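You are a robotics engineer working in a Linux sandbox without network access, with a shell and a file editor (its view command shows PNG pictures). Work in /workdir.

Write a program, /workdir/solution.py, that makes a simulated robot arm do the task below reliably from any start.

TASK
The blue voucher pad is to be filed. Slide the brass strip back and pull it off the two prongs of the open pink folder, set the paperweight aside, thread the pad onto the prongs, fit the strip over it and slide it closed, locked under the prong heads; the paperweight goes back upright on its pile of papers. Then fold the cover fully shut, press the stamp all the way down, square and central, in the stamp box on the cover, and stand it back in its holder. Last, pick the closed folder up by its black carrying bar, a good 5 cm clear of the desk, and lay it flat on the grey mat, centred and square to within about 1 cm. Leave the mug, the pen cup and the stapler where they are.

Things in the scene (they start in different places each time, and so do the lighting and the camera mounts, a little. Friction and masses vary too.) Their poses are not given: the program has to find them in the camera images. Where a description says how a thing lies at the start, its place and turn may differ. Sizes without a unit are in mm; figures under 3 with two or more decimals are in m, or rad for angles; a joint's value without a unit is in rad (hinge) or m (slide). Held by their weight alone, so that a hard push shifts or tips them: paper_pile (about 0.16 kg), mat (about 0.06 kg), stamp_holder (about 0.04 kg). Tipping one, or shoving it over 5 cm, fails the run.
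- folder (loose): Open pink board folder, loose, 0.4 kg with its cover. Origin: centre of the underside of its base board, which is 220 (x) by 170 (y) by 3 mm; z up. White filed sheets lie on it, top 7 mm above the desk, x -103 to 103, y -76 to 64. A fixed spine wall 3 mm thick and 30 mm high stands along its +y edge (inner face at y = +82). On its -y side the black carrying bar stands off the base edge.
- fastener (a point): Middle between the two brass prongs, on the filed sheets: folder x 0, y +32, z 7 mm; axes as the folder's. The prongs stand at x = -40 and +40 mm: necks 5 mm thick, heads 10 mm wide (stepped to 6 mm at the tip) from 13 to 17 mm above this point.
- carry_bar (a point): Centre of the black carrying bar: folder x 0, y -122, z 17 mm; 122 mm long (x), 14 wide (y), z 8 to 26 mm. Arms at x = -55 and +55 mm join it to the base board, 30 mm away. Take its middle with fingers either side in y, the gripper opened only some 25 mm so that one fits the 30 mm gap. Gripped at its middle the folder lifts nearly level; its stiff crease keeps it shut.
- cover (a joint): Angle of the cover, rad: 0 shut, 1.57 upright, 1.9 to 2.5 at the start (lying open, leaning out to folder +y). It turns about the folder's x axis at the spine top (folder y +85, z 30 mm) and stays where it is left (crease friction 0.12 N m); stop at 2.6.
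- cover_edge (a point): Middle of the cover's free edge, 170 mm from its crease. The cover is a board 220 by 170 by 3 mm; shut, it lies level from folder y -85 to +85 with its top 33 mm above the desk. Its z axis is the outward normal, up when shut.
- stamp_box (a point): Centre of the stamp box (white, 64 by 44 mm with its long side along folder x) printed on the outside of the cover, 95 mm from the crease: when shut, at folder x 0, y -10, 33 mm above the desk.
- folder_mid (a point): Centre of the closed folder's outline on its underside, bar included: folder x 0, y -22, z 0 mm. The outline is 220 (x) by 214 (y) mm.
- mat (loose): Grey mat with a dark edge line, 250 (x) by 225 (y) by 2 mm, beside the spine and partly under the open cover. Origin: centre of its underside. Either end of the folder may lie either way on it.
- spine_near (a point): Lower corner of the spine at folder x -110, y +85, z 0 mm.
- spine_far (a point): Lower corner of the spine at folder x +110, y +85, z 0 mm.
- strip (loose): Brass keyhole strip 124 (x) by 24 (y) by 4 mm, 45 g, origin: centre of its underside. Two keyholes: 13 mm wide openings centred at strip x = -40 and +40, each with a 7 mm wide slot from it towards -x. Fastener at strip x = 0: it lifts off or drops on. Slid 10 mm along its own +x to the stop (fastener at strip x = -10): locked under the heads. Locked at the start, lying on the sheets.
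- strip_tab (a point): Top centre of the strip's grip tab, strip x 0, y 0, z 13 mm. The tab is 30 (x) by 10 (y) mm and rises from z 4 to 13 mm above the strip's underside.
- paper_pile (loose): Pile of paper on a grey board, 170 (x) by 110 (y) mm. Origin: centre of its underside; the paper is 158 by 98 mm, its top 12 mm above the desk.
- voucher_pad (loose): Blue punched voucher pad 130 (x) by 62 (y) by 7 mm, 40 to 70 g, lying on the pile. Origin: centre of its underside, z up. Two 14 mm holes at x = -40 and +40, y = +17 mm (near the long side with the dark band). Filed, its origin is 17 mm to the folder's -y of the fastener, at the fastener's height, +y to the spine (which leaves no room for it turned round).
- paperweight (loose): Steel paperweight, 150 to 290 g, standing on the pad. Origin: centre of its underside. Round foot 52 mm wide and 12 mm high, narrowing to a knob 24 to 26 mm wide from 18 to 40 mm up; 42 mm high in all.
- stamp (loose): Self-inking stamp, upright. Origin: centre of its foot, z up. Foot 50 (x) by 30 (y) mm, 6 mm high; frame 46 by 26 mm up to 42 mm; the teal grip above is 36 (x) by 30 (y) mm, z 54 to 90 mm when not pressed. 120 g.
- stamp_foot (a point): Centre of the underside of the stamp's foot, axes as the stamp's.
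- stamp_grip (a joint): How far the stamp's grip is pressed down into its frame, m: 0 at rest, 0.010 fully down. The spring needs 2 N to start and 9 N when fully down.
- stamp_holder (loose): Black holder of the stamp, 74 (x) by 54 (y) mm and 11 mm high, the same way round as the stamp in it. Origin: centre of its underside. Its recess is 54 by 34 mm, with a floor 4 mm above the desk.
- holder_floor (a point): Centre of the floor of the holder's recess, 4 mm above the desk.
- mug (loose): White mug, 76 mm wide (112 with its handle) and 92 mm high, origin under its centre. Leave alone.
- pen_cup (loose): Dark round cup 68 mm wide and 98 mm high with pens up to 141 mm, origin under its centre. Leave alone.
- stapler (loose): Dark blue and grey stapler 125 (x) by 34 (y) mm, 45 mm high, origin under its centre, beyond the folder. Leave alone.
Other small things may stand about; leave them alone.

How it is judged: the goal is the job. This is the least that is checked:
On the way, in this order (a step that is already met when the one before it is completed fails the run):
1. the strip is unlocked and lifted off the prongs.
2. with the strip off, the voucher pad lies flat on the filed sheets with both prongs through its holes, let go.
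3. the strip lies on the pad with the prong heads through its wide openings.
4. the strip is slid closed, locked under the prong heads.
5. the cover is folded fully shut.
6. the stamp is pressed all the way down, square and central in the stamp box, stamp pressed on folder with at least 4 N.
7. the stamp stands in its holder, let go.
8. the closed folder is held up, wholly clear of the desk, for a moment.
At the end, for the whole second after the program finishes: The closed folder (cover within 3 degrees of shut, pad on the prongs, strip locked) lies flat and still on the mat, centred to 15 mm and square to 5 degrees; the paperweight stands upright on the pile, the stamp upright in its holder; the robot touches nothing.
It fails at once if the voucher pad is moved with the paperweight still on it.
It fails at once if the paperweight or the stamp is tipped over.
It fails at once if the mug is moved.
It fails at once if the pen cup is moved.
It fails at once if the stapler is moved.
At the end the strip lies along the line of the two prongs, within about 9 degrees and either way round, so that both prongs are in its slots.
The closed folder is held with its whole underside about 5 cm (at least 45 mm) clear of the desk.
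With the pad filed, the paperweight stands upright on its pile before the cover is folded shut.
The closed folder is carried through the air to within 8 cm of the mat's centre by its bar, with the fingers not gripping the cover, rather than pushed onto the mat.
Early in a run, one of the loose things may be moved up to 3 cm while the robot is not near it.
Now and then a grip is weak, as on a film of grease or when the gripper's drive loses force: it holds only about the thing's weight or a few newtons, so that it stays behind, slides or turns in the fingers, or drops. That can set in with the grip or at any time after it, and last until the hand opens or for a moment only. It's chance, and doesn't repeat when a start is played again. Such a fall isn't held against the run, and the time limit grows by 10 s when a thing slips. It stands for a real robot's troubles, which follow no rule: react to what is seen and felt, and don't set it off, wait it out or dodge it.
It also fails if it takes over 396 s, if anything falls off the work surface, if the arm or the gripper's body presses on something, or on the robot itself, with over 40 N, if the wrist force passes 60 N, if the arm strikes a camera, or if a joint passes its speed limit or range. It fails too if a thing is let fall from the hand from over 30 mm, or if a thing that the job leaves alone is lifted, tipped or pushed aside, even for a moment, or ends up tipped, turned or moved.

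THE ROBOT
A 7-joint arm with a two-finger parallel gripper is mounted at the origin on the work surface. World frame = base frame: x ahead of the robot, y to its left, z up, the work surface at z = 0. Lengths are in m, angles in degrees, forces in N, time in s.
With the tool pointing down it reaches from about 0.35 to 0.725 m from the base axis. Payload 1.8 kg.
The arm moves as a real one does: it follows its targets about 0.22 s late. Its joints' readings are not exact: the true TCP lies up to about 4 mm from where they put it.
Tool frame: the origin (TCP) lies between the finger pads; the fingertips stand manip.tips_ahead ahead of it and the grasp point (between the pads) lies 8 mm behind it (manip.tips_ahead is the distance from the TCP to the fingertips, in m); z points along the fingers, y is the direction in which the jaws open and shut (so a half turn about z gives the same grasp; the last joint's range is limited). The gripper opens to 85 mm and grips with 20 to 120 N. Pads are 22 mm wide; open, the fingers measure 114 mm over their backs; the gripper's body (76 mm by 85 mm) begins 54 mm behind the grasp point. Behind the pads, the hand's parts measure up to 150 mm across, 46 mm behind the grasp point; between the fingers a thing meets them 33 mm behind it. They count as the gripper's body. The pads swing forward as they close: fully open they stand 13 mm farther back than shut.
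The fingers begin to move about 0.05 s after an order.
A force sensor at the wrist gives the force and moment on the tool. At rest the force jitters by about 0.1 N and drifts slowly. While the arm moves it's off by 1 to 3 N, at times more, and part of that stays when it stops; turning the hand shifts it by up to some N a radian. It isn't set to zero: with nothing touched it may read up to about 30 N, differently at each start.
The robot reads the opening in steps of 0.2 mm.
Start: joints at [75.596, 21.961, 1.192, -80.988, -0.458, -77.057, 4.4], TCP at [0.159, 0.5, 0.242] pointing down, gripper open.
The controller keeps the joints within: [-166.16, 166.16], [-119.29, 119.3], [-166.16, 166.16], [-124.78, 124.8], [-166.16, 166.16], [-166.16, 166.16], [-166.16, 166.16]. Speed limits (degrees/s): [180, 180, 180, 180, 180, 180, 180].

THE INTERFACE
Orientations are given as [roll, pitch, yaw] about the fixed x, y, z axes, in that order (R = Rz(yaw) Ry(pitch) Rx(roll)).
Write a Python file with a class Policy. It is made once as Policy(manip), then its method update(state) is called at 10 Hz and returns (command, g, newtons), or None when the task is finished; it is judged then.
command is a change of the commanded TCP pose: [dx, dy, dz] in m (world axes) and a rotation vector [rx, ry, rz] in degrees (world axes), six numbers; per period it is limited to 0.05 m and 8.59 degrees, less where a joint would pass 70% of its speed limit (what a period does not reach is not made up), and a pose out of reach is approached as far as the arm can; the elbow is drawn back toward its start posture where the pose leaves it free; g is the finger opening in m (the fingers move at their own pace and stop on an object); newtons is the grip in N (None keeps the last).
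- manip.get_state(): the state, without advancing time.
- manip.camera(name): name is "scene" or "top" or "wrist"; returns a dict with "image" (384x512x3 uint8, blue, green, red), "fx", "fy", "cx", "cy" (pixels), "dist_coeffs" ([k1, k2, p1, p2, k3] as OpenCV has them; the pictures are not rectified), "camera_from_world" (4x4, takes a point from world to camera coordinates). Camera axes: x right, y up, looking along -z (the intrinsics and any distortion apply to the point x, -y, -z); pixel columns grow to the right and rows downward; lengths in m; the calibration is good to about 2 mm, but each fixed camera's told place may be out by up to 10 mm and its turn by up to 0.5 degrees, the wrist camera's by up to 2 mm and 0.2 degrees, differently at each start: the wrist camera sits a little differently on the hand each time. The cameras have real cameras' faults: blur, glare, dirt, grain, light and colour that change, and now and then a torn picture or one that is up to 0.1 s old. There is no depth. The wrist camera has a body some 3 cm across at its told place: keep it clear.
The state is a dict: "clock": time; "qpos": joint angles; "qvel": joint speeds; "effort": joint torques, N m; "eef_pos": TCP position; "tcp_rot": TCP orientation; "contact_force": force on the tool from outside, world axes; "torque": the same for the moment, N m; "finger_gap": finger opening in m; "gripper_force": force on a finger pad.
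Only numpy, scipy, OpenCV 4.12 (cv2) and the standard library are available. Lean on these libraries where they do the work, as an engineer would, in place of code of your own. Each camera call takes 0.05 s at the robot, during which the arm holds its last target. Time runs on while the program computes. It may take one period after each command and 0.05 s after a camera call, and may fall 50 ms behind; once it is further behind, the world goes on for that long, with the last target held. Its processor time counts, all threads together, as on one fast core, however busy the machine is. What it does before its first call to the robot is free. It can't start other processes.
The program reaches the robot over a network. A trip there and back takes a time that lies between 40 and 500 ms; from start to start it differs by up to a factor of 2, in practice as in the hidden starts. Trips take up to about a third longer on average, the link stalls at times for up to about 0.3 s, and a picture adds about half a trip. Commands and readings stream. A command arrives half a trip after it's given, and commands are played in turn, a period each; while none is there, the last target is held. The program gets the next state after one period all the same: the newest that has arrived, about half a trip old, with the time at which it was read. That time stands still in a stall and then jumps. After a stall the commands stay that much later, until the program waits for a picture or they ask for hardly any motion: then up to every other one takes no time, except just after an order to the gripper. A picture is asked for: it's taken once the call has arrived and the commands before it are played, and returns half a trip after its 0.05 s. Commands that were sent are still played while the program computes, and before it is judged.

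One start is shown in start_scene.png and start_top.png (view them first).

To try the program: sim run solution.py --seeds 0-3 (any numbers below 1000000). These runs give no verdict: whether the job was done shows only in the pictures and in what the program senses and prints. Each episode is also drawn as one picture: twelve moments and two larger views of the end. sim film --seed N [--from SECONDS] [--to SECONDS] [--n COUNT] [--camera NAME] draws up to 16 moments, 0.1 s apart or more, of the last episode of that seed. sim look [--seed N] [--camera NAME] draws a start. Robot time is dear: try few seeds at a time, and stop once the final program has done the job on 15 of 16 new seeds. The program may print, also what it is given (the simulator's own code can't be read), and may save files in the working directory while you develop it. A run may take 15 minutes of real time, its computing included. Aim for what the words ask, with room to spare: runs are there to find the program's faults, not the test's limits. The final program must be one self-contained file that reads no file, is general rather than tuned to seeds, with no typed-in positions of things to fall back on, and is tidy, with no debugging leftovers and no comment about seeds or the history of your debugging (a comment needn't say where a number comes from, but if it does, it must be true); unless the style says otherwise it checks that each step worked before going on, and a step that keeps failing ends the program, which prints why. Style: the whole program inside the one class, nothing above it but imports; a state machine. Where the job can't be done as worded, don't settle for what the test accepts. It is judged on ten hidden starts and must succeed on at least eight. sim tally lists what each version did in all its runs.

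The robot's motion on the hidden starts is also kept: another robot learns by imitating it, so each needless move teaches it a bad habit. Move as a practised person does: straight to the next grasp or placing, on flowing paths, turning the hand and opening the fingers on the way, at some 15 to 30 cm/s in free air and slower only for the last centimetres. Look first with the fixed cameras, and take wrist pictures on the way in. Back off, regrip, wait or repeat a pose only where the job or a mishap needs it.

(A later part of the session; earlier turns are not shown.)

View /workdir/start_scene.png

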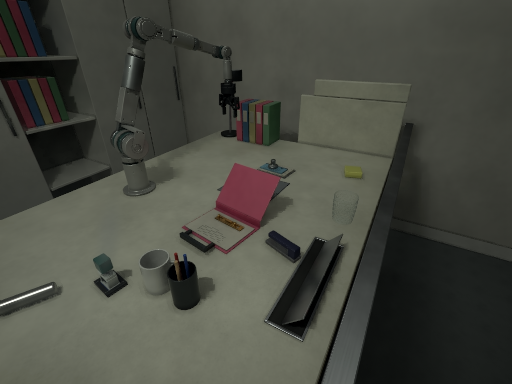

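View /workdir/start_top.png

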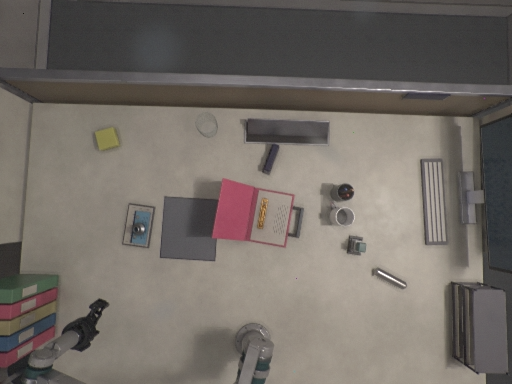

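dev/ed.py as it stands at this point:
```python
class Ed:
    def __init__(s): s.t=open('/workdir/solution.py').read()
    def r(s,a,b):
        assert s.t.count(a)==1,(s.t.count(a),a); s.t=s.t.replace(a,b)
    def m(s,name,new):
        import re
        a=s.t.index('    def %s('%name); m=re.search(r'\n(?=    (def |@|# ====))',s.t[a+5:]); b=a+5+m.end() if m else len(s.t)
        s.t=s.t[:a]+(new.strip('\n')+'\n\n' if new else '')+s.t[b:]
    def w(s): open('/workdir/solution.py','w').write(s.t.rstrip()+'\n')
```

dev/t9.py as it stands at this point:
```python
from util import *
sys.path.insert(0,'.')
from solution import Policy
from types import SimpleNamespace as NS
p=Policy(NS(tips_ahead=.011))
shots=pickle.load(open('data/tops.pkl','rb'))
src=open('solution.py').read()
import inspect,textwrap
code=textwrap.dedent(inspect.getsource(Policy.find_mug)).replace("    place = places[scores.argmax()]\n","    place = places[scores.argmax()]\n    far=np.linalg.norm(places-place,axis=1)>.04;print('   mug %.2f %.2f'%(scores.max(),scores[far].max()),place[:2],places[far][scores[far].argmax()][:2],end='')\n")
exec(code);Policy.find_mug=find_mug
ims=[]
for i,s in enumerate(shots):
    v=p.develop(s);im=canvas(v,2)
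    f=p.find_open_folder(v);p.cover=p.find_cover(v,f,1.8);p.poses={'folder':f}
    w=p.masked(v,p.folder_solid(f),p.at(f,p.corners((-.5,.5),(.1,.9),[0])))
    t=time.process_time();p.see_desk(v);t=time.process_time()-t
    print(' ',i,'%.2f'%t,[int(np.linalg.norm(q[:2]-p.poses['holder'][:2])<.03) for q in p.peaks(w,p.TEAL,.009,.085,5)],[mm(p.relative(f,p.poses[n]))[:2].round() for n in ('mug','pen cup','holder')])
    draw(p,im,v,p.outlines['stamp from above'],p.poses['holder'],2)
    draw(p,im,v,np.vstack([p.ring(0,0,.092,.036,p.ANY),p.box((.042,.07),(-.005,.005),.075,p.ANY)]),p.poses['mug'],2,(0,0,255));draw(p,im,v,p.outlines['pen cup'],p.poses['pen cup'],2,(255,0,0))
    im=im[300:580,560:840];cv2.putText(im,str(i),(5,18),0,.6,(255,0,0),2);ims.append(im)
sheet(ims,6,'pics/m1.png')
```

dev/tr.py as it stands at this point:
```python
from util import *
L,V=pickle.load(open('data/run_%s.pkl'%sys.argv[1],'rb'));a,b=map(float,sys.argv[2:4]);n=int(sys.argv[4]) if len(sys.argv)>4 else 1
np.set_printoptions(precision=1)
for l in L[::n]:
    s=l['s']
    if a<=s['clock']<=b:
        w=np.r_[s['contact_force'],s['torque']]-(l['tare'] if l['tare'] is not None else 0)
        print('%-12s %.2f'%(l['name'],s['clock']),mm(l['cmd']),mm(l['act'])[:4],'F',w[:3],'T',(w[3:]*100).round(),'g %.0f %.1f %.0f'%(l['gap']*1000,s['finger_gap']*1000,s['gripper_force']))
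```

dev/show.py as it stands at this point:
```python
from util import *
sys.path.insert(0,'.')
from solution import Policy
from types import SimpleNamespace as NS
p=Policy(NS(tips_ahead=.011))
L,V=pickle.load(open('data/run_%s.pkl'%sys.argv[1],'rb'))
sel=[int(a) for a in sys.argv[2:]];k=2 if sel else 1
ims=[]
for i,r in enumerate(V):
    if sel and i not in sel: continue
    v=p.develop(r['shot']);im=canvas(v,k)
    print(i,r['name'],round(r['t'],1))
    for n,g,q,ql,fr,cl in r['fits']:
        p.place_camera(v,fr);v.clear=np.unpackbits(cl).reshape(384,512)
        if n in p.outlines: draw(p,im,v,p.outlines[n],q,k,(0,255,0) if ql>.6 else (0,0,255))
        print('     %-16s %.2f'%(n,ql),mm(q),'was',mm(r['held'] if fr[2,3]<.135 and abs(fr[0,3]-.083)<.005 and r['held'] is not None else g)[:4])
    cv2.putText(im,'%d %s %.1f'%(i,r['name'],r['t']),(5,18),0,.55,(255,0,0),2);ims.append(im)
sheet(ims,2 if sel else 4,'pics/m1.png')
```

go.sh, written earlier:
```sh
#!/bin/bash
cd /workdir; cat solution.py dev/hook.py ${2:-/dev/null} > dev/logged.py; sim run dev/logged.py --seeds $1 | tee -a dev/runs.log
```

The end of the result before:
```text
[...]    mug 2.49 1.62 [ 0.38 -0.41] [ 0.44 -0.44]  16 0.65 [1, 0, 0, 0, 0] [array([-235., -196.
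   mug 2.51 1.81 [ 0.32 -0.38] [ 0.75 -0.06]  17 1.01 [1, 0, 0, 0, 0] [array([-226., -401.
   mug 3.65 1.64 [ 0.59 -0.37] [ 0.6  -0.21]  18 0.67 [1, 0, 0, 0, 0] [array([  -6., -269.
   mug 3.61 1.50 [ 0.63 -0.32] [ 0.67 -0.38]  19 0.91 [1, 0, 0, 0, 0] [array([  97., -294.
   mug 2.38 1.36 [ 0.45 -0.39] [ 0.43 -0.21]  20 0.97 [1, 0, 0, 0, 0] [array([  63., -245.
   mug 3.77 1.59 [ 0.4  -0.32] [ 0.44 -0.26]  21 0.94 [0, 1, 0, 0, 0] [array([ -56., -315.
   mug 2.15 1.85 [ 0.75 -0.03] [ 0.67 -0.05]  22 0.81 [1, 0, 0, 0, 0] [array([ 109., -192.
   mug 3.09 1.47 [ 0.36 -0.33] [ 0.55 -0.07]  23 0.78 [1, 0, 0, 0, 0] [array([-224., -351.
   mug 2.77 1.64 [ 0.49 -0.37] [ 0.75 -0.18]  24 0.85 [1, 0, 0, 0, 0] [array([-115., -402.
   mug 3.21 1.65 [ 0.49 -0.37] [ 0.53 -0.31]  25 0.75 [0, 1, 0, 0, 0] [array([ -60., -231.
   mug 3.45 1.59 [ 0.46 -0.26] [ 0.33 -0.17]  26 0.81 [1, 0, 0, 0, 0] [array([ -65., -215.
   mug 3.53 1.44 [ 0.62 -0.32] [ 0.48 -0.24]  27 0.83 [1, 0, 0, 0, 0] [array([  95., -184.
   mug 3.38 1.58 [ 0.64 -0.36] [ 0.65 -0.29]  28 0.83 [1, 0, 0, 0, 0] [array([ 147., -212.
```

```bash
cd /workdir && cat > dev/e22.py <<'E'
from ed import *
e=Ed()
e.r("self.find_mug(view, middle, .27)","self.find_mug(view, middle, .36)")
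e.r("""        places = places[np.hypot(places[:, 0], places[:, 1]) < .8]
""","""        in_view = self.sample(view.clear, self.project(view, places + [0, 0, .055]).reshape(len(ticks), -1, 2)).ravel()
        places = places[(np.hypot(places[:, 0], places[:, 1]) < .82) & (places[:, 0] > .2) & (in_view > 0)]
""")
e.r("ticks = np.arange(-radius, radius, .003)","ticks = np.arange(-radius, radius, .004)")
e.w()
E
python3 dev/e22.py; python3 dev/t9.py | cut -c1-90
```

```text
   mug 2.74 1.82 [ 0.34 -0.35] [ 0.74 -0.2 ]  0 0.80 [1, 0, 0, 0, 0] [array([-283., -249.]
   mug 3.47 1.35 [ 0.62 -0.46] [ 0.26 -0.58]  1 0.66 [1, 0, 0, 0, 0] [array([ 262., -239.]
   mug 2.61 1.78 [ 0.34 -0.35] [ 0.74 -0.2 ]  2 0.72 [1, 0, 0, 0, 0] [array([-290., -245.]
   mug 3.14 1.50 [ 0.65 -0.33] [ 0.32 -0.19]  3 0.65 [1, 0, 0, 0, 0] [array([  95., -186.]
   mug 3.22 1.27 [ 0.49 -0.37] [ 0.33 -0.16]  4 0.91 [1, 0, 0, 0, 0] [array([  61., -450.]
   mug 2.56 1.51 [ 0.52 -0.38] [ 0.8  -0.13]  5 0.76 [0, 1, 0, 0, 0] [array([  10., -245.]
   mug 2.49 1.56 [ 0.38 -0.41] [ 0.36 -0.17]  6 0.64 [1, 0, 0, 0, 0] [array([-238., -206.]
   mug 3.02 1.69 [ 0.45 -0.34] [ 0.74 -0.05]  7 0.72 [1, 0, 0, 0, 0] [array([-104., -294.]
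   mug 3.33 1.71 [ 0.42 -0.4 ] [ 0.74 -0.19]  8 0.69 [1, 0, 0, 0, 0] [array([-108., -301.]
   mug 3.06 1.41 [ 0.48 -0.37] [ 0.35 -0.18]  9 0.79 [1, 0, 0, 0, 0] [array([  60., -446.]
   mug 3.44 1.42 [ 0.62 -0.46] [ 0.43 -0.68]  10 0.66 [1, 0, 0, 0, 0] [array([ 262., -239.
   mug 2.73 1.81 [ 0.34 -0.35] [ 0.74 -0.2 ]  11 0.69 [1, 0, 0, 0, 0] [array([-286., -246.
   mug 3.07 1.49 [ 0.65 -0.33] [ 0.32 -0.19]  12 0.70 [1, 0, 0, 0, 0] [array([  95., -186.
   mug 2.53 1.62 [ 0.52 -0.38] [ 0.81 -0.13]  13 0.80 [0, 1, 0, 0, 0] [array([  10., -245.
   mug 3.01 1.62 [ 0.45 -0.34] [ 0.81 -0.06]  14 0.82 [1, 0, 0, 0, 0] [array([-100., -293.
   mug 3.38 1.74 [ 0.42 -0.4 ] [ 0.75 -0.19]  15 0.70 [1, 0, 0, 0, 0] [array([-108., -301.
   mug 2.37 1.60 [ 0.37 -0.41] [ 0.44 -0.44]  16 0.59 [1, 0, 0, 0, 0] [array([-236., -195.
   mug 2.54 1.83 [ 0.33 -0.38] [ 0.75 -0.06]  17 0.75 [1, 0, 0, 0, 0] [array([-225., -400.
   mug 3.63 1.56 [ 0.59 -0.37] [ 0.81 -0.09]  18 0.69 [1, 0, 0, 0, 0] [array([  -7., -270.
   mug 3.68 1.63 [ 0.63 -0.32] [ 0.74 -0.04]  19 0.75 [1, 0, 0, 0, 0] [array([  97., -295.
   mug 2.41 1.34 [ 0.45 -0.39] [ 0.33 -0.16]  20 0.64 [1, 0, 0, 0, 0] [array([  63., -244.
   mug 3.68 1.45 [ 0.4  -0.32] [ 0.46 -0.66]  21 0.74 [0, 1, 0, 0, 0] [array([ -55., -315.
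   mug 3.26 2.11 [ 0.39 -0.32] [ 0.75 -0.03]  22 0.66 [1, 0, 0, 0, 0] [array([-333., -312.
   mug 3.15 1.34 [ 0.36 -0.33] [ 0.3  -0.31]  23 0.80 [1, 0, 0, 0, 0] [array([-222., -350.
   mug 2.85 1.61 [ 0.48 -0.37] [ 0.75 -0.18]  24 0.76 [1, 0, 0, 0, 0] [array([-116., -402.
   mug 3.05 1.65 [ 0.49 -0.37] [ 0.53 -0.31]  25 0.67 [0, 1, 0, 0, 0] [array([ -59., -232.
   mug 3.47 1.66 [ 0.46 -0.25] [ 0.74 -0.08]  26 0.74 [1, 0, 0, 0, 0] [array([ -64., -213.
   mug 3.68 1.45 [ 0.62 -0.32] [ 0.37 -0.16]  27 0.68 [1, 0, 0, 0, 0] [array([  97., -186.
   mug 3.35 1.60 [ 0.64 -0.36] [ 0.48 -0.66]  28 0.70 [1, 0, 0, 0, 0] [array([ 147., -215.
```

```bash
cd /workdir && python3 dev/tr.py 219920428 39.3 46 2 | cut -c1-150; echo; python3 dev/tr.py 219920455 39 43 2| cut -c1-150; echo; python3 dev/tr.py 219920588 45.5 49.6 2| cut -c1-150;echo; python3 dev/tr.py 219919956 39.3 43.2 2| cut -c1-150; for i in 219920428 219920455 219920588 219919956; do python3 dev/show.py $i | grep -A4 -E "strip" | grep -E "^[0-9]+ .*strip|open folder| strip  " | cut -c1-130 | tail -22; done
```

```text
fit strip    39.32 [ 541.6 -123.1   39.3   15.1   -0.    -0. ] [ 541.7 -122.8   45.3   15.1] F [-0.2  0.  -0.1] T [-0. -0. -1.] g 0 8.3 42
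fit strip    39.55 [ 541.6 -123.1   37.4   15.1   -0.    -0. ] [ 541.5 -122.9   43.4   15.1] F [-0.4 -0.2  0.2] T [-2.  2. -1.] g 0 8.3 42
fit strip    39.74 [ 541.6 -123.1   35.3   15.1   -0.    -0. ] [ 541.4 -123.    41.3   15.1] F [-0.4 -0.3 -0.1] T [-1.  1. -0.] g 0 8.3 42
fit strip    39.94 [ 541.6 -123.1   32.8   15.1   -0.    -0. ] [ 541.3 -123.1   38.6   15.1] F [0.2 0.1 0.1] T [-0. -1.  2.] g 0 8.3 42
fit strip    40.14 [ 541.6 -123.1   30.8   15.1   -0.    -0. ] [ 541.3 -123.3   36.9   15.1] F [-0.   0.3  0.5] T [-1.  0.  0.] g 0 8.3 42
fit strip    40.31 [ 541.6 -123.1   30.8   15.1   -0.    -0. ] [ 541.3 -123.4   35.    15.1] F [-0.4  0.4  0.6] T [ 0.  0. -1.] g 0 8.3 42
lock strip   40.53 [ 541.6 -123.1   30.8   15.1   -0.    -0. ] [ 541.2 -123.4   32.1   15.1] F [-0.2 -0.2  0.1] T [-1.  1. -1.] g 0 8.3 42
lock strip   40.75 [ 541.6 -123.1   30.8   15.1   -0.    -0. ] [ 541.3 -123.6   31.4   15.1] F [-0.4  0.4  1.3] T [5. 4. 0.] g 0 8.3 42
lock strip   40.93 [ 541.6 -123.1   31.1   15.1   -0.    -0. ] [ 541.4 -123.7   31.4   15.1] F [-0.3  0.4  2.2] T [ 3.  8. -0.] g 0 8.3 42
lock strip   41.15 [ 543.  -122.7   31.7   15.1   -0.    -0. ] [ 541.4 -123.7   31.4   15.1] F [-0.5  0.2  3.1] T [ 2. 10.  1.] g 0 8.3 42
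lock strip   41.32 [ 546.8 -121.7   31.7   15.1   -0.    -0. ] [ 541.4 -123.7   31.3   15.1] F [-0.5 -0.   3.7] T [ 2. 10. -0.] g 0 8.3 42
lock strip   41.54 [ 550.7 -120.7   31.7   15.1   -0.    -0. ] [ 541.4 -123.7   31.3   15.1] F [-0.5  0.3  4.6] T [ 2. 11. -1.] g 0 8.3 42
lock strip   41.74 [ 552.9 -120.1   31.7   15.1   -0.    -0. ] [ 541.8 -123.7   31.3   15. ] F [-1.4  0.5  7.9] T [ 3. 23.  0.] g 0 8.3 43
lock strip   41.95 [ 553.  -120.1   31.7   15.1   -0.    -0. ] [ 544.9 -124.2   31.3   14.8] F [-1.5  0.3  6.9] T [ 5. 21. -1.] g 0 8.3 43
lock strip   42.14 [ 553.  -120.1   31.7   15.1   -0.    -0. ] [ 547.3 -124.5   31.3   14.7] F [-2.9  0.6  8.4] T [ 7. 45. -1.] g 0 8.3 43
lock strip   42.35 [ 553.  -120.1   31.7   15.1   -0.    -0. ] [ 548.6 -124.6   31.3   14.4] F [-2.3 -0.1  7.5] T [ 4. 36. -2.] g 0 8.3 43
lock strip   42.91 [ 553.9 -120.    31.8   15.    -0.    -0. ] [ 548.9 -124.6   31.3   14.3] F [-2.1 -0.1  7.5] T [ 3. 36. -0.] g 0 8.3 43
lock strip   43.10 [ 557.  -119.6   31.8   14.7   -0.    -0. ] [ 548.9 -124.6   31.3   14.3] F [-2.1 -0.2  7.8] T [ 3. 36. -0.] g 0 8.3 43
lock strip   43.29 [ 557.3 -119.6   31.8   14.7   -0.    -0. ] [ 548.9 -124.6   31.3   14.3] F [-2.4 -0.   7.9] T [ 4. 40.  1.] g 0 8.3 43
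lock strip   43.51 [ 557.3 -119.6   31.8   14.7   -0.    -0. ] [ 551.  -124.5   31.3   13.9] F [-1.9 -0.1  7.3] T [ 1. 36. -2.] g 0 8.3 43
lock strip   43.59 [ 557.3 -119.6   31.8   14.7   -0.    -0. ] [ 552.  -124.4   31.3   13.8] F [-2.1  0.1  7. ] T [ 2. 34. -2.] g 0 8.3 43
lock strip   43.91 [ 557.4 -119.6   31.8   14.7   -0.    -0. ] [ 553.1 -124.3   31.3   13.7] F [-2.1  0.3  7.5] T [ 2. 36. -4.] g 0 8.3 43
lock strip   44.52 [ 560.2 -119.4   31.8   14.3   -0.    -0. ] [ 553.1 -124.3   31.3   13.7] F [-2.5  0.2  7. ] T [ 0. 35. -3.] g 0 8.3 43
lock strip   44.71 [ 563.2 -119.2   31.8   13.8   -0.    -0. ] [ 553.1 -124.3   31.3   13.7] F [-2.3 -0.   7.4] T [ 0. 36. -3.] g 0 8.3 43
lock strip   44.92 [ 563.4 -119.2   31.8   13.8   -0.    -0. ] [ 554.7 -124.2   31.3   13.5] F [-2.3 -0.3  6.8] T [ 1. 35. -3.] g 0 8.3 43
lock strip   45.12 [ 563.4 -119.2   31.8   13.8   -0.    -0. ] [ 557.8 -124.    31.3   13.1] F [-2.  -0.5  7.1] T [-1. 34. -3.] g 0 8.3 43
lock strip   45.28 [ 563.4 -119.2   31.8   13.8   -0.    -0. ] [ 559.  -123.9   31.3   12.9] F [-1.8  0.4  7.1] T [ 1. 34. -3.] g 0 8.3 43
lock strip   45.52 [ 563.4 -119.2   31.8   13.8   -0.    -0. ] [ 559.3 -123.9   31.3   12.8] F [-1.8  0.1  7.4] T [ 0. 35. -2.] g 0 8.3 43

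fit strip    39.02 [551.7 -13.3  38.4   0.9  -0.1  -0.1] [551.9 -13.7  44.4   0.8] F [ 0.1 -1.1  0. ] T [-4. -3. -0.] g 0 8.3 42
fit strip    39.20 [551.7 -13.3  36.9   0.9  -0.1  -0.1] [551.9 -13.7  42.9   0.9] F [ 0.4 -1.3  0.7] T [-4. -2.  1.] g 0 8.3 42
fit strip    39.42 [551.7 -13.3  33.8   0.9  -0.1  -0.1] [551.8 -13.9  39.8   0.8] F [ 0.2 -1.2  0.3] T [-4. -3.  1.] g 0 8.3 42
fit strip    39.62 [551.7 -13.3  31.4   0.9  -0.1  -0.1] [551.8 -13.8  38.1   0.9] F [ 0.3 -1.  -0.1] T [-5. -1.  1.] g 0 8.3 42
fit strip    39.83 [551.7 -13.3  31.4   0.9  -0.1  -0.1] [551.8 -13.6  35.6   0.9] F [ 0.2 -0.7 -0.1] T [-4. -4.  0.] g 0 8.3 42
fit strip    40.03 [551.7 -13.3  31.4   0.9  -0.1  -0.1] [551.8 -13.7  33.3   0.9] F [ 0.2 -1.   0.3] T [-3. -3.  0.] g 0 8.3 42
lock strip   40.23 [551.7 -13.3  31.4   0.9  -0.1  -0.1] [551.8 -13.8  31.9   0.8] F [ 0.3 -1.2  0.3] T [-5. -2.  1.] g 0 8.3 42
lock strip   40.43 [551.7 -13.3  31.4   0.9  -0.1  -0.1] [551.8 -13.8  31.7   0.9] F [ 0.3 -1.4  0.4] T [-5. -2.  1.] g 0 8.3 42
lock strip   40.62 [551.9 -13.3  32.1   0.9  -0.1  -0.1] [551.8 -13.8  31.7   0.9] F [ 0.5 -1.3  0.6] T [-4. -1.  1.] g 0 8.3 42
lock strip   40.83 [555.1 -13.2  32.3   0.9  -0.1  -0.1] [551.8 -13.7  31.7   0.9] F [ 0.3 -1.2  0.5] T [-5. -1.  0.] g 0 8.3 42
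lock strip   40.98 [559.1 -13.2  32.3   0.9  -0.1  -0.1] [551.8 -13.7  31.7   0.9] F [ 0.4 -1.   0.5] T [-4. -1.  1.] g 0 8.3 42
lock strip   41.23 [562.8 -13.1  32.3   0.9  -0.1  -0.1] [551.4 -13.8  31.5   0.9] F [-0.1 -1.2  1.4] T [-2.  2. -0.] g 0 8.3 42
lock strip   41.40 [563.5 -13.1  32.3   0.9  -0.1  -0.1] [555.  -13.6  31.8   0.9] F [ 0.2 -0.7  0.1] T [-3. -1.  1.] g 0 8.3 42
lock strip   41.63 [563.5 -13.1  32.3   0.9  -0.1  -0.1] [560.4 -13.4  32.3   0.9] F [ 0.3 -0.8 -0.5] T [-5. -6.  1.] g 0 8.3 42
lock strip   41.83 [563.5 -13.1  32.3   0.9  -0.1  -0.1] [562.4 -13.5  32.3   0.8] F [-0.4 -1.1  0.4] T [-5. 11.  1.] g 0 8.3 42
lock strip   42.02 [563.5 -13.1  32.3   0.9  -0.1  -0.1] [563.4 -13.6  32.5   0.8] F [-0.5 -1.2  0.2] T [-2. 14.  1.] g 0 8.3 42
lock strip   42.56 [563.5 -13.1  32.3   0.9  -0.1  -0.1] [563.5 -13.6  32.5   0.8] F [-1.  -1.2  0.1] T [-4. 15.  2.] g 24 8.3 42
lock strip   42.74 [563.5 -13.1  32.3   0.9  -0.1  -0.1] [563.5 -13.6  32.5   0.8] F [-1.  -1.1  0.1] T [-5. 16.  1.] g 24 8.3 42
take weight  42.95 [563.5 -13.1  33.9   0.9  -0.1  -0.1] [564.2 -13.8  32.9   0.9] F [ 0.3 -1.   0.2] T [-6. -4.  1.] g 24 24.1 0

fit strip    45.55 [570.9 -85.4  38.   -7.9  -0.2  -0. ] [570.9 -85.1  44.   -7.9] F [ 0.4 -0.1 -0.3] T [ 0.  0. -0.] g 0 8.5 42
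fit strip    45.73 [570.9 -85.4  37.   -7.9  -0.2  -0. ] [570.9 -85.2  43.   -7.9] F [ 0.2  0.1 -0.7] T [1. 1. 0.] g 0 8.5 42
fit strip    45.95 [570.9 -85.4  33.9  -7.9  -0.2  -0. ] [570.8 -85.3  39.9  -7.9] F [ 0.2 -0.1 -0.2] T [-1.  0. -1.] g 0 8.5 42
fit strip    46.15 [570.9 -85.4  31.3  -7.9  -0.2  -0. ] [570.8 -85.4  38.3  -7.9] F [ 0.1 -0.3 -0.3] T [-0.  0. -0.] g 0 8.5 42
fit strip    46.34 [570.9 -85.4  31.3  -7.9  -0.2  -0. ] [570.8 -85.5  36.6  -7.9] F [ 0.2 -0.4 -0.3] T [-1.  1.  0.] g 0 8.5 42
fit strip    46.51 [570.9 -85.4  31.3  -7.9  -0.2  -0. ] [570.7 -85.5  34.6  -7.9] F [ 0.5 -0.4 -0.3] T [-1.  1. -1.] g 0 8.5 42
lock strip   46.73 [570.9 -85.4  31.3  -7.9  -0.2  -0. ] [570.7 -85.6  32.1  -7.9] F [-0.3 -0.4 -0.4] T [-0.  2.  0.] g 0 8.5 42
lock strip   46.92 [570.9 -85.4  31.3  -7.9  -0.2  -0. ] [570.7 -85.7  31.7  -7.9] F [ 0.  -0.1 -0.6] T [-1.  1. -1.] g 0 8.5 42
lock strip   47.14 [570.9 -85.4  31.6  -7.9  -0.2  -0. ] [570.8 -85.4  31.5  -7.9] F [-0.  -0.1 -0.6] T [ 1.  1. -0.] g 0 8.5 42
lock strip   47.32 [572.3 -85.6  32.2  -7.9  -0.2  -0. ] [570.8 -85.2  31.5  -7.9] F [-0.  -0.2 -0.1] T [-0.  1. -0.] g 0 8.5 42
lock strip   47.55 [576.2 -86.1  32.2  -7.9  -0.2  -0. ] [570.7 -85.4  31.5  -7.9] F [ 0.2 -0.1 -0.6] T [-0.  1. -0.] g 0 8.5 42
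lock strip   47.73 [580.2 -86.7  32.2  -7.9  -0.2  -0. ] [570.7 -85.4  31.5  -7.9] F [ 0.2 -0.2 -0.3] T [-0.  1. -0.] g 0 8.5 42
lock strip   47.95 [582.5 -87.   32.2  -7.9  -0.2  -0. ] [570.9 -85.4  31.1  -7.9] F [-0.6 -0.3  0.4] T [-0.  1.  0.] g 0 8.5 42
lock strip   48.15 [582.6 -87.   32.2  -7.9  -0.2  -0. ] [575.7 -86.1  32.   -7.9] F [-0.1  0.1 -0.3] T [-1.  2.  1.] g 0 8.5 42
lock strip   48.34 [582.6 -87.   32.2  -7.9  -0.2  -0. ] [579.9 -86.4  32.2  -7.9] F [ 0.1  0.2 -0.8] T [ 1.  1. -1.] g 0 8.5 42
lock strip   48.55 [582.6 -87.   32.2  -7.9  -0.2  -0. ] [581.7 -86.8  32.3  -7.9] F [-0.4  0.2 -0.5] T [2. 8. 0.] g 0 8.5 42
lock strip   49.16 [582.6 -87.   32.2  -7.9  -0.2  -0. ] [582.3 -86.9  32.3  -8. ] F [-1.1 -0.1 -0.4] T [ 4. 18. -1.] g 0 8.5 42
lock strip   49.36 [582.6 -87.   32.2  -7.9  -0.2  -0. ] [582.3 -86.9  32.3  -8. ] F [-0.8  0.1 -0.5] T [ 4. 18. -1.] g 24 8.5 42
take weight  49.58 [582.6 -87.   32.3  -7.9  -0.2  -0. ] [582.4 -86.9  32.4  -8. ] F [-0.7  0.4 -0.2] T [ 2.  7. -0.] g 24 10.9 0

fit strip    39.46 [532.  -98.8  36.1  -2.4  -0.1  -0.1] [531.9 -98.5  42.1  -2.4] F [0.1 0.6 0.3] T [ 2. -0. -0.] g 0 8.3 42
fit strip    39.66 [532.  -98.8  33.2  -2.4  -0.1  -0.1] [531.8 -98.5  39.2  -2.4] F [0.3 0.5 0.1] T [ 2.  0. -1.] g 0 8.3 42
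fit strip    39.83 [532.  -98.8  31.   -2.4  -0.1  -0.1] [531.9 -98.4  37.8  -2.4] F [0.1 0.5 0.2] T [ 2.  0. -1.] g 0 8.3 42
fit strip    40.06 [532.  -98.8  31.   -2.4  -0.1  -0.1] [531.8 -98.7  35.6  -2.4] F [-0.3  0.7  0.3] T [ 1.  1. -2.] g 0 8.3 42
fit strip    40.19 [532.  -98.8  31.   -2.4  -0.1  -0.1] [531.7 -98.7  34.   -2.4] F [0.1 0.5 0.1] T [ 2.  0. -0.] g 0 8.3 42
lock strip   40.42 [532.  -98.8  31.   -2.4  -0.1  -0.1] [531.7 -98.8  31.8  -2.4] F [0.  0.4 0.2] T [ 0. -0. -0.] g 0 8.3 42
lock strip   40.66 [532.  -98.8  31.   -2.4  -0.1  -0.1] [531.8 -99.   31.4  -2.4] F [-0.1  0.4  1.5] T [ 4.  6. -1.] g 0 8.3 42
lock strip   40.83 [532.2 -98.8  31.7  -2.4  -0.1  -0.1] [531.9 -99.   31.3  -2.4] F [-0.1  0.5  2.2] T [ 6.  7. -1.] g 0 8.3 42
lock strip   41.04 [535.4 -99.   31.9  -2.4  -0.1  -0.1] [531.9 -99.1  31.3  -2.5] F [0.1 0.6 3.2] T [ 8.  8. -1.] g 0 8.3 42
lock strip   41.24 [539.4 -99.1  31.9  -2.4  -0.1  -0.1] [531.9 -99.1  31.3  -2.5] F [0.2 0.5 3.6] T [ 9.  6. -1.] g 0 8.3 42
lock strip   41.43 [543.1 -99.3  31.9  -2.4  -0.1  -0.1] [531.9 -99.1  31.3  -2.5] F [0.3 0.8 5.3] T [12. -3. -1.] g 0 8.3 42
lock strip   41.65 [543.8 -99.3  31.9  -2.4  -0.1  -0.1] [533.4 -99.7  31.3  -2.5] F [-0.9  0.8  5.8] T [ 7. 17. -1.] g 0 8.3 42
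lock strip   41.82 [543.8 -99.3  31.9  -2.4  -0.1  -0.1] [ 536.6 -100.3   31.3   -2.5] F [-0.3  1.1  4.1] T [ 7. 13. -1.] g 0 8.3 42
lock strip   42.05 [543.8 -99.3  31.9  -2.4  -0.1  -0.1] [ 541.4 -100.3   31.4   -2.6] F [-0.9  0.5  2.9] T [ 1. 11. -2.] g 0 8.3 42
lock strip   42.20 [543.8 -99.3  31.9  -2.4  -0.1  -0.1] [ 542.8 -100.2   31.4   -2.6] F [-0.3  0.3  2.2] T [ 0.  7. -0.] g 0 8.3 42
lock strip   42.88 [543.8 -99.3  31.9  -2.4  -0.1  -0.1] [ 543.  -100.2   31.6   -2.5] F [-0.5  0.3  0.5] T [ 0. 17. -1.] g 24 8.3 42
lock strip   43.08 [543.8 -99.3  31.9  -2.4  -0.1  -0.1] [543.3 -99.7  31.6  -2.4] F [-0.3  0.6  0.1] T [-0. 17. -1.] g 24 8.3 42
6 take strip 33.9
     open folder      0.96 [ 547.74 -154.16   -0.21   14.95    0.      0.  ] was [ 547.75 -154.49   -0.86   15.08]
     strip            1.00 [ 561.76 -209.13    7.29   15.09    0.      0.  ] was [ 562.44 -209.23    7.29   14.95]
7 fit strip 38.1
     strip            1.00 [ -2.32   0.   -17.22   0.     0.02   0.05] was [ -2.91   0.   -17.18   0.  ]
     open folder      1.00 [ 547.69 -154.63   -0.78   15.11    0.      0.  ] was [ 547.74 -154.16   -0.21   14.95]
8 lock strip 42.5
     strip            1.00 [ -2.59   0.09 -17.22   0.02   0.03   0.05] was [ -2.32   0.   -17.22   0.  ]
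     open folder      1.00 [ 549.34 -154.71   -0.72   14.74    0.      0.  ] was [ 547.69 -154.63   -0.78   15.11]
9 lock strip 43.9
     strip            1.00 [ -2.6    0.14 -17.24   0.03   0.04   0.05] was [ -2.59   0.09 -17.22   0.02]
     open folder      1.00 [ 552.93 -154.6    -0.73   13.8     0.      0.  ] was [ 553.34 -154.71   -0.72   14.74]
10 lock strip 45.5
     strip            1.00 [ -2.47   0.16 -17.25   0.03   0.05   0.05] was [ -2.6    0.14 -17.24   0.03]
     open folder      1.00 [ 558.45 -154.19   -0.73   12.78    0.      0.  ] was [ 556.93 -154.6    -0.73   13.8 ]
11 take strip 49.2
     open folder      0.96 [ 558.2  -154.06   -0.58   12.73    0.      0.  ] was [ 558.45 -154.19   -0.73   12.78]
     strip            1.00 [ 556.49 -123.53   13.8    13.17    0.38   -0.05] was [ 556.73 -123.52   14.71   13.76]
     strip            1.00 [ 556.56 -123.53   14.1    13.13    0.      0.  ] was [ 556.49 -123.53   14.1    13.17]
12 lock strip 53.4
     strip            1.00 [ -2.41   0.01 -17.13   0.     0.03   0.04] was [ -2.72   0.   -17.1    0.  ]
     open folder      1.00 [ 558.71 -154.3    -0.62   12.78    0.      0.  ] was [ 558.2  -154.06   -0.58   12.73]
2 take strip 4.7
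     open folder      0.97 [548.94 -45.09  -0.59   0.74   0.     0.  ] was [549.82 -45.44   0.     0.45]
     strip            1.00 [557.91 -13.13   6.41   0.66   0.     0.  ] was [558.53 -13.09   6.41   0.74]
3 free strip 9.3
     strip            1.00 [ -3.83  -0.   -17.41  -0.     0.19   0.13] was [ -4.16   0.   -17.41   0.  ]
     open folder      1.00 [549.07 -45.3   -0.32   0.82   0.     0.  ] was [548.94 -45.09  -0.59   0.74]
6 take strip 33.5
     open folder      1.00 [549.2  -45.12  -0.32   0.75   0.     0.  ] was [549.16 -45.35  -0.59   0.86]
     strip            0.99 [ 550.83 -102.55    7.18    0.78    0.      0.  ] was [ 549.94 -102.11    7.18    0.75]
7 fit strip 37.7
     strip            1.00 [ -3.2   -0.03 -17.31  -0.01   0.13   0.06] was [ -3.6   0.  -17.3   0. ]
     open folder      1.00 [549.04 -45.38  -0.3    0.87   0.     0.  ] was [549.2  -45.12  -0.32   0.75]
8 lock strip 42.0
     strip            0.80 [ -3.24  -0.02 -17.3   -0.01   0.12   0.06] was [ -3.2   -0.03 -17.31  -0.01]
     open folder      1.00 [550.1  -45.31  -0.31   0.59   0.     0.  ] was [549.04 -45.38  -0.3    0.87]
2 take strip 4.9
     open folder      0.96 [ 564.12 -116.47   -0.48   -8.08    0.      0.  ] was [ 565.92 -116.83    0.     -8.03]
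     strip            0.98 [578.55 -86.18   6.52  -8.75   0.     0.  ] was [578.62 -86.79   6.52  -8.08]
3 free strip 9.7
     strip            0.81 [ -2.47  -0.03 -16.87  -0.01   0.18   0.07] was [ -3.4    0.   -16.85   0.  ]
     open folder      1.00 [ 564.44 -116.74   -0.34   -7.93    0.      0.  ] was [ 564.12 -116.47   -0.48   -8.08]
6 take strip 33.9
     open folder      0.96 [ 564.24 -116.28   -0.4    -8.18    0.      0.  ] was [ 564.51 -116.7    -0.64   -7.99]
     strip            0.94 [ 556.28 -172.99    7.1    -7.75    0.      0.  ] was [ 556.13 -172.7     7.1    -8.18]
7 take strip 39.8
     open folder      0.96 [ 564.21 -116.34   -0.36   -8.16    0.      0.  ] was [ 564.24 -116.28   -0.4    -8.18]
     strip            1.00 [ 555.54 -172.32    2.76   -7.66    1.4     0.24] was [ 558.41 -173.33    6.64   -7.87]
     strip            0.97 [ 556.04 -172.45    6.64   -7.6     0.      0.  ] was [ 555.54 -172.32    6.64   -7.66]
8 fit strip 44.1
     strip            1.00 [ -2.03   0.01 -17.28  -0.     0.15   0.05] was [ -3.44   0.   -17.25   0.  ]
     open folder      1.00 [ 564.48 -116.78   -0.37   -7.95    0.      0.  ] was [ 564.21 -116.34   -0.36   -8.16]
9 lock strip 48.6
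     strip            1.00 [ -2.24  -0.04 -17.29  -0.01   0.15   0.05] was [ -2.03   0.01 -17.28  -0.  ]
     open folder      1.00 [ 565.06 -116.88   -0.36   -8.04    0.      0.  ] was [ 564.48 -116.78   -0.37   -7.95]
2 take strip 4.8
     open folder      0.95 [ 528.13 -130.27   -0.69   -2.55    0.      0.  ] was [ 526.24 -130.33    0.     -3.12]
     strip            1.00 [539.13 -99.07   6.31  -2.33   0.     0.  ] was [539.55 -98.3    6.31  -2.55]
3 free strip 9.8
     strip            1.00 [ -1.41   0.02 -16.61   0.01   0.03   0.11] was [ -2.2    0.   -16.59   0.  ]
     open folder      1.00 [ 528.4  -130.64   -0.62   -2.47    0.      0.  ] was [ 528.13 -130.27   -0.69   -2.55]
6 take strip 33.5
     open folder      0.94 [ 528.34 -130.16   -0.27   -2.68    0.      0.  ] was [ 528.47 -130.6    -0.69   -2.49]
     strip            0.88 [ 525.45 -187.2     7.23   -2.58    0.      0.  ] was [ 525.68 -187.1     7.23   -2.68]
7 fit strip 37.8
     strip            1.00 [ -2.28  -0.01 -17.18   0.     0.11   0.07] was [ -3.25   0.   -17.16   0.  ]
     open folder      1.00 [ 528.38 -130.71   -0.58   -2.43    0.      0.  ] was [ 528.34 -130.16   -0.27   -2.68]
8 lock strip 42.2
     strip            1.00 [ -2.46   0.09 -17.18   0.02   0.11   0.07] was [ -2.28  -0.01 -17.18   0.  ]
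     open folder      1.00 [ 528.65 -130.73   -0.55   -2.45    0.      0.  ] was [ 528.38 -130.71   -0.58   -2.43]
```

```bash
cd /workdir && cat > dev/e23.py <<'E'
from ed import *
e=Ed()
e.r('"pen cup", middle, .33, step','"pen cup", middle, .38, step')
e.r("""        self.trims = 0
""","""        self.slid = False           # whether the fingers have felt it slide since
        self.trims = 0
""")
e.r("        self.held_gap = gap\n","        self.held_gap, self.slid = gap, False\n")
e.m("command",'''
    def command(self, pose):
        """One period toward a pose; notices when the held thing slides in the fingers or leaves them."""
        turn = Rotation.from_matrix(self.turn(pose) @ self.turn(self.hand).T).as_rotvec(degrees=True)
        change, self.hand = np.concatenate([pose[:3] - self.hand[:3], turn]), pose.copy()
        yield change, self.gap, self.newtons
        if self.held is None:
            return
        widening = self.state["finger_gap"] - self.held_gap
        self.slid |= abs(widening) > .00035 or self.state["gripper_force"] < .7 * self.newtons
        if widening < -.004:
            lost, self.held = self.compose(self.actual, self.held), None
            self.poses[self.wanted] = self.level([*lost[:2], self.surface(lost)], lost[3])
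            self.fell = lost[2] > .075 and self.wanted != "folder"
            raise self.Trouble(f"the {self.wanted} has slipped out of the fingers")
        if widening > .005:
            self.held_gap += widening
            self.require(self.wanted != "folder", "the folder has prised the fingers open")
''')
e.m("shift_weight",'''
    def shift_weight(self, place):
        """Carry the paperweight low to a place and stand it there, by feel if it has slid in the fingers."""
        goal = self.hand + [*(place - self.carried()[:3]), 0, 0, 0]
        height = self.hand[2] - self.carried()[2] + self.poses["pile"][2] + (.037 if self.filed else .042)
        yield from self.move((self.at_height(self.hand, height), .1), (self.at_height(goal, height), self.MEDIUM),
                             (goal + .02 * self.UP, .1), (goal + .001 * self.UP, .05), blend=.5,
                             until=lambda: self.slid and self.hand[2] < goal[2] + .024
                             and np.linalg.norm(self.hand[:2] - goal[:2]) < .004)
        if self.slid:
            yield from self.creep(goal, .02, 3, lead=.005)
        yield from self.release()
''')
e.r("def move(self, *legs, blend=.6, gap=None):","def move(self, *legs, blend=.6, gap=None, until=lambda: False):")
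e.r("""            yield from self.command(pose)
        self.gap =""","""            yield from self.command(pose)
            if until():
                break
        self.gap =""")
e.r('''        """Open the fingers where the thing now rests."""
        yield from self.hold(2)
''','''        """Open the fingers where the thing now rests, easing off first if they press on it."""
        yield from self.hold(2)
        if self.wrench[2] - self.tare[2] > 4 and self.actual[2] > self.hand[2] + .001:
            yield from self.move((self.at_height(self.hand, self.actual[2]), self.SLOW), blend=.3)
''')
e.r("""                yield from self.move((self.at_height(self.hand, max(self.hand[2], self.actual[2])), self.SLOW))
""","")
e.r("return self.strip_pose([0, .032, .014])","return self.strip_pose([0, .032, .0137])")
e.r("""        for beyond in (.0018, .004, .006):
            stop = self.hand_for(self.strip_pose([(.01 + beyond) * np.cos(strip_spot()[3]), .032, .0153]))
""","""        height = .0152
        for beyond in (.0018, .004, .006):
            stop = self.hand_for(self.strip_pose([(.01 + beyond) * np.cos(strip_spot()[3]), .032, height]))
""")
e.r("""            if locked():
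                break
""","""            if locked():
                break
            height += np.clip((self.wrench[2] - self.tare[2]) / 5000, -.0007, .001)
""")
e.r("def see_open_folder(self, view, radius, swing):","def see_open_folder(self, view, radius, swing, depth=.005):")
e.r('"open folder", depth=.005)','"open folder", depth=depth)')
e.r("""        self.see_open_folder(self.masked(view, self.at(pose, solid)), .035 if pad else .008, .1 if pad else 0)
""","""        view = self.masked(view, self.at(pose, solid))
        if pad:
            self.see_open_folder(view, .035, .1)
        else:  # the strip is refitted at heights counted from where it was picked up, so the folder keeps its own
            self.see_open_folder(view, .008, 0, depth=0 if self.filed else .005)
""")
e.r("""            strip = self.see(view, "strip", .016, step=.002)
""","""            self.poses["strip"][2] = self.surface(self.poses["strip"])
            strip = self.see(view, "strip", .016, step=.002)
""")
e.w()
E
python3 dev/e23.py; dev/go.sh 8-11
```

```text
seed 8: ran (133.29 s, 0.37 s of it while the program computed)
  peaks (forces smoothed over 0.04 s; joint_speed as a share of its limit): {'wrist_N': 20.0, 'joint_speed': 0.25}
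  printed:
    25.3 s, thread pad: the pad has slipped out of the fingers
    42.8 s, fit strip: the strip has slipped out of the fingers
    52.7 s: the strip caught on the way down
    56.7 s: the strip caught on the way down
    60.5 s: the strip caught on the way down
    61.2 s, fit strip: the strip does not go down into place
    66.7 s, take strip: the fingers closed to -0 mm on the strip
    The job is done after 131.4 s.
    WEAK [['thread pad', 24.4, 8, 7.3], ['fit strip', 41.8, 10, 1.4]]
    RUN 220887943 survey@0.0 take strip@1.1 free strip@7.7 park strip@10.1 take weight@12.2 park weight@18.7 take pad@21.5 thread pad@24.2 take pad@25.5 thread pad@29.5 take strip@37.2 fit strip@41.7 take strip@43.8 fit strip@48.0 take strip@62.4 search@67.7 take strip@69.9 lock strip@74.6 take weight@79.3 return weight@85.2 shut cover@89.7 take stamp@96.2 press stamp@102.4 return stamp@108.6 take folder@115.8 lay folder@123.5
seed 9: ran (109.53 s, 0.26 s of it while the program computed)
  peaks (forces smoothed over 0.04 s; joint_speed as a share of its limit): {'wrist_N': 17.33, 'joint_speed': 0.22}
  printed:
    76.4 s: the stamp caught on the way down
    79.6 s: the stamp caught on the way down
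    82.9 s: the stamp caught on the way down
    83.6 s, return stamp: the stamp does not go down into place
    The job is done after 107.8 s.
    WEAK []
    RUN 220888844 survey@0.0 take strip@0.8 free strip@7.4 park strip@9.9 take weight@12.0 park weight@18.6 take pad@21.3 thread pad@24.1 take strip@31.7 fit strip@35.7 lock strip@40.1 take weight@43.0 return weight@48.9 shut cover@53.5 take stamp@60.9 press stamp@66.0 return stamp@71.5 take stamp@84.8 return stamp@89.1 take folder@93.5 lay folder@100.2
seed 10: ran (94.52 s, 0.36 s of it while the program computed)
  peaks (forces smoothed over 0.04 s; joint_speed as a share of its limit): {'wrist_N': 18.24, 'joint_speed': 0.27}
  printed:
    The job is done after 92.8 s.
    WEAK []
    RUN 220888804 survey@0.0 take strip@0.8 free strip@7.1 park strip@9.7 take weight@11.8 park weight@18.3 take pad@21.1 thread pad@24.0 take strip@31.6 fit strip@35.6 lock strip@40.0 take weight@42.9 return weight@48.6 shut cover@53.1 take stamp@59.8 press stamp@65.5 return stamp@71.5 take folder@77.7 lay folder@85.0
seed 11: ran (97.16 s, 0.38 s of it while the program computed)
  peaks (forces smoothed over 0.04 s; joint_speed as a share of its limit): {'wrist_N': 20.28, 'joint_speed': 0.39}
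  printed:
    The job is done after 95.3 s.
    WEAK []
    RUN 220888252 survey@0.0 take strip@1.0 free strip@7.7 park strip@10.2 take weight@12.3 park weight@19.0 take pad@21.8 thread pad@24.7 take strip@32.5 fit strip@36.5 lock strip@41.0 take weight@43.9 return weight@50.3 shut cover@55.0 take stamp@62.5 press stamp@68.0 return stamp@73.8 take folder@79.9 lay folder@87.0
seed 8 drawn, picture: /workdir/pics/film_36_8.png
seed 9 drawn, picture: /workdir/pics/film_36_9.png
seed 10 drawn, picture: /workdir/pics/film_36_10.png
seed 11 drawn, picture: /workdir/pics/film_36_11.png
4 run
```

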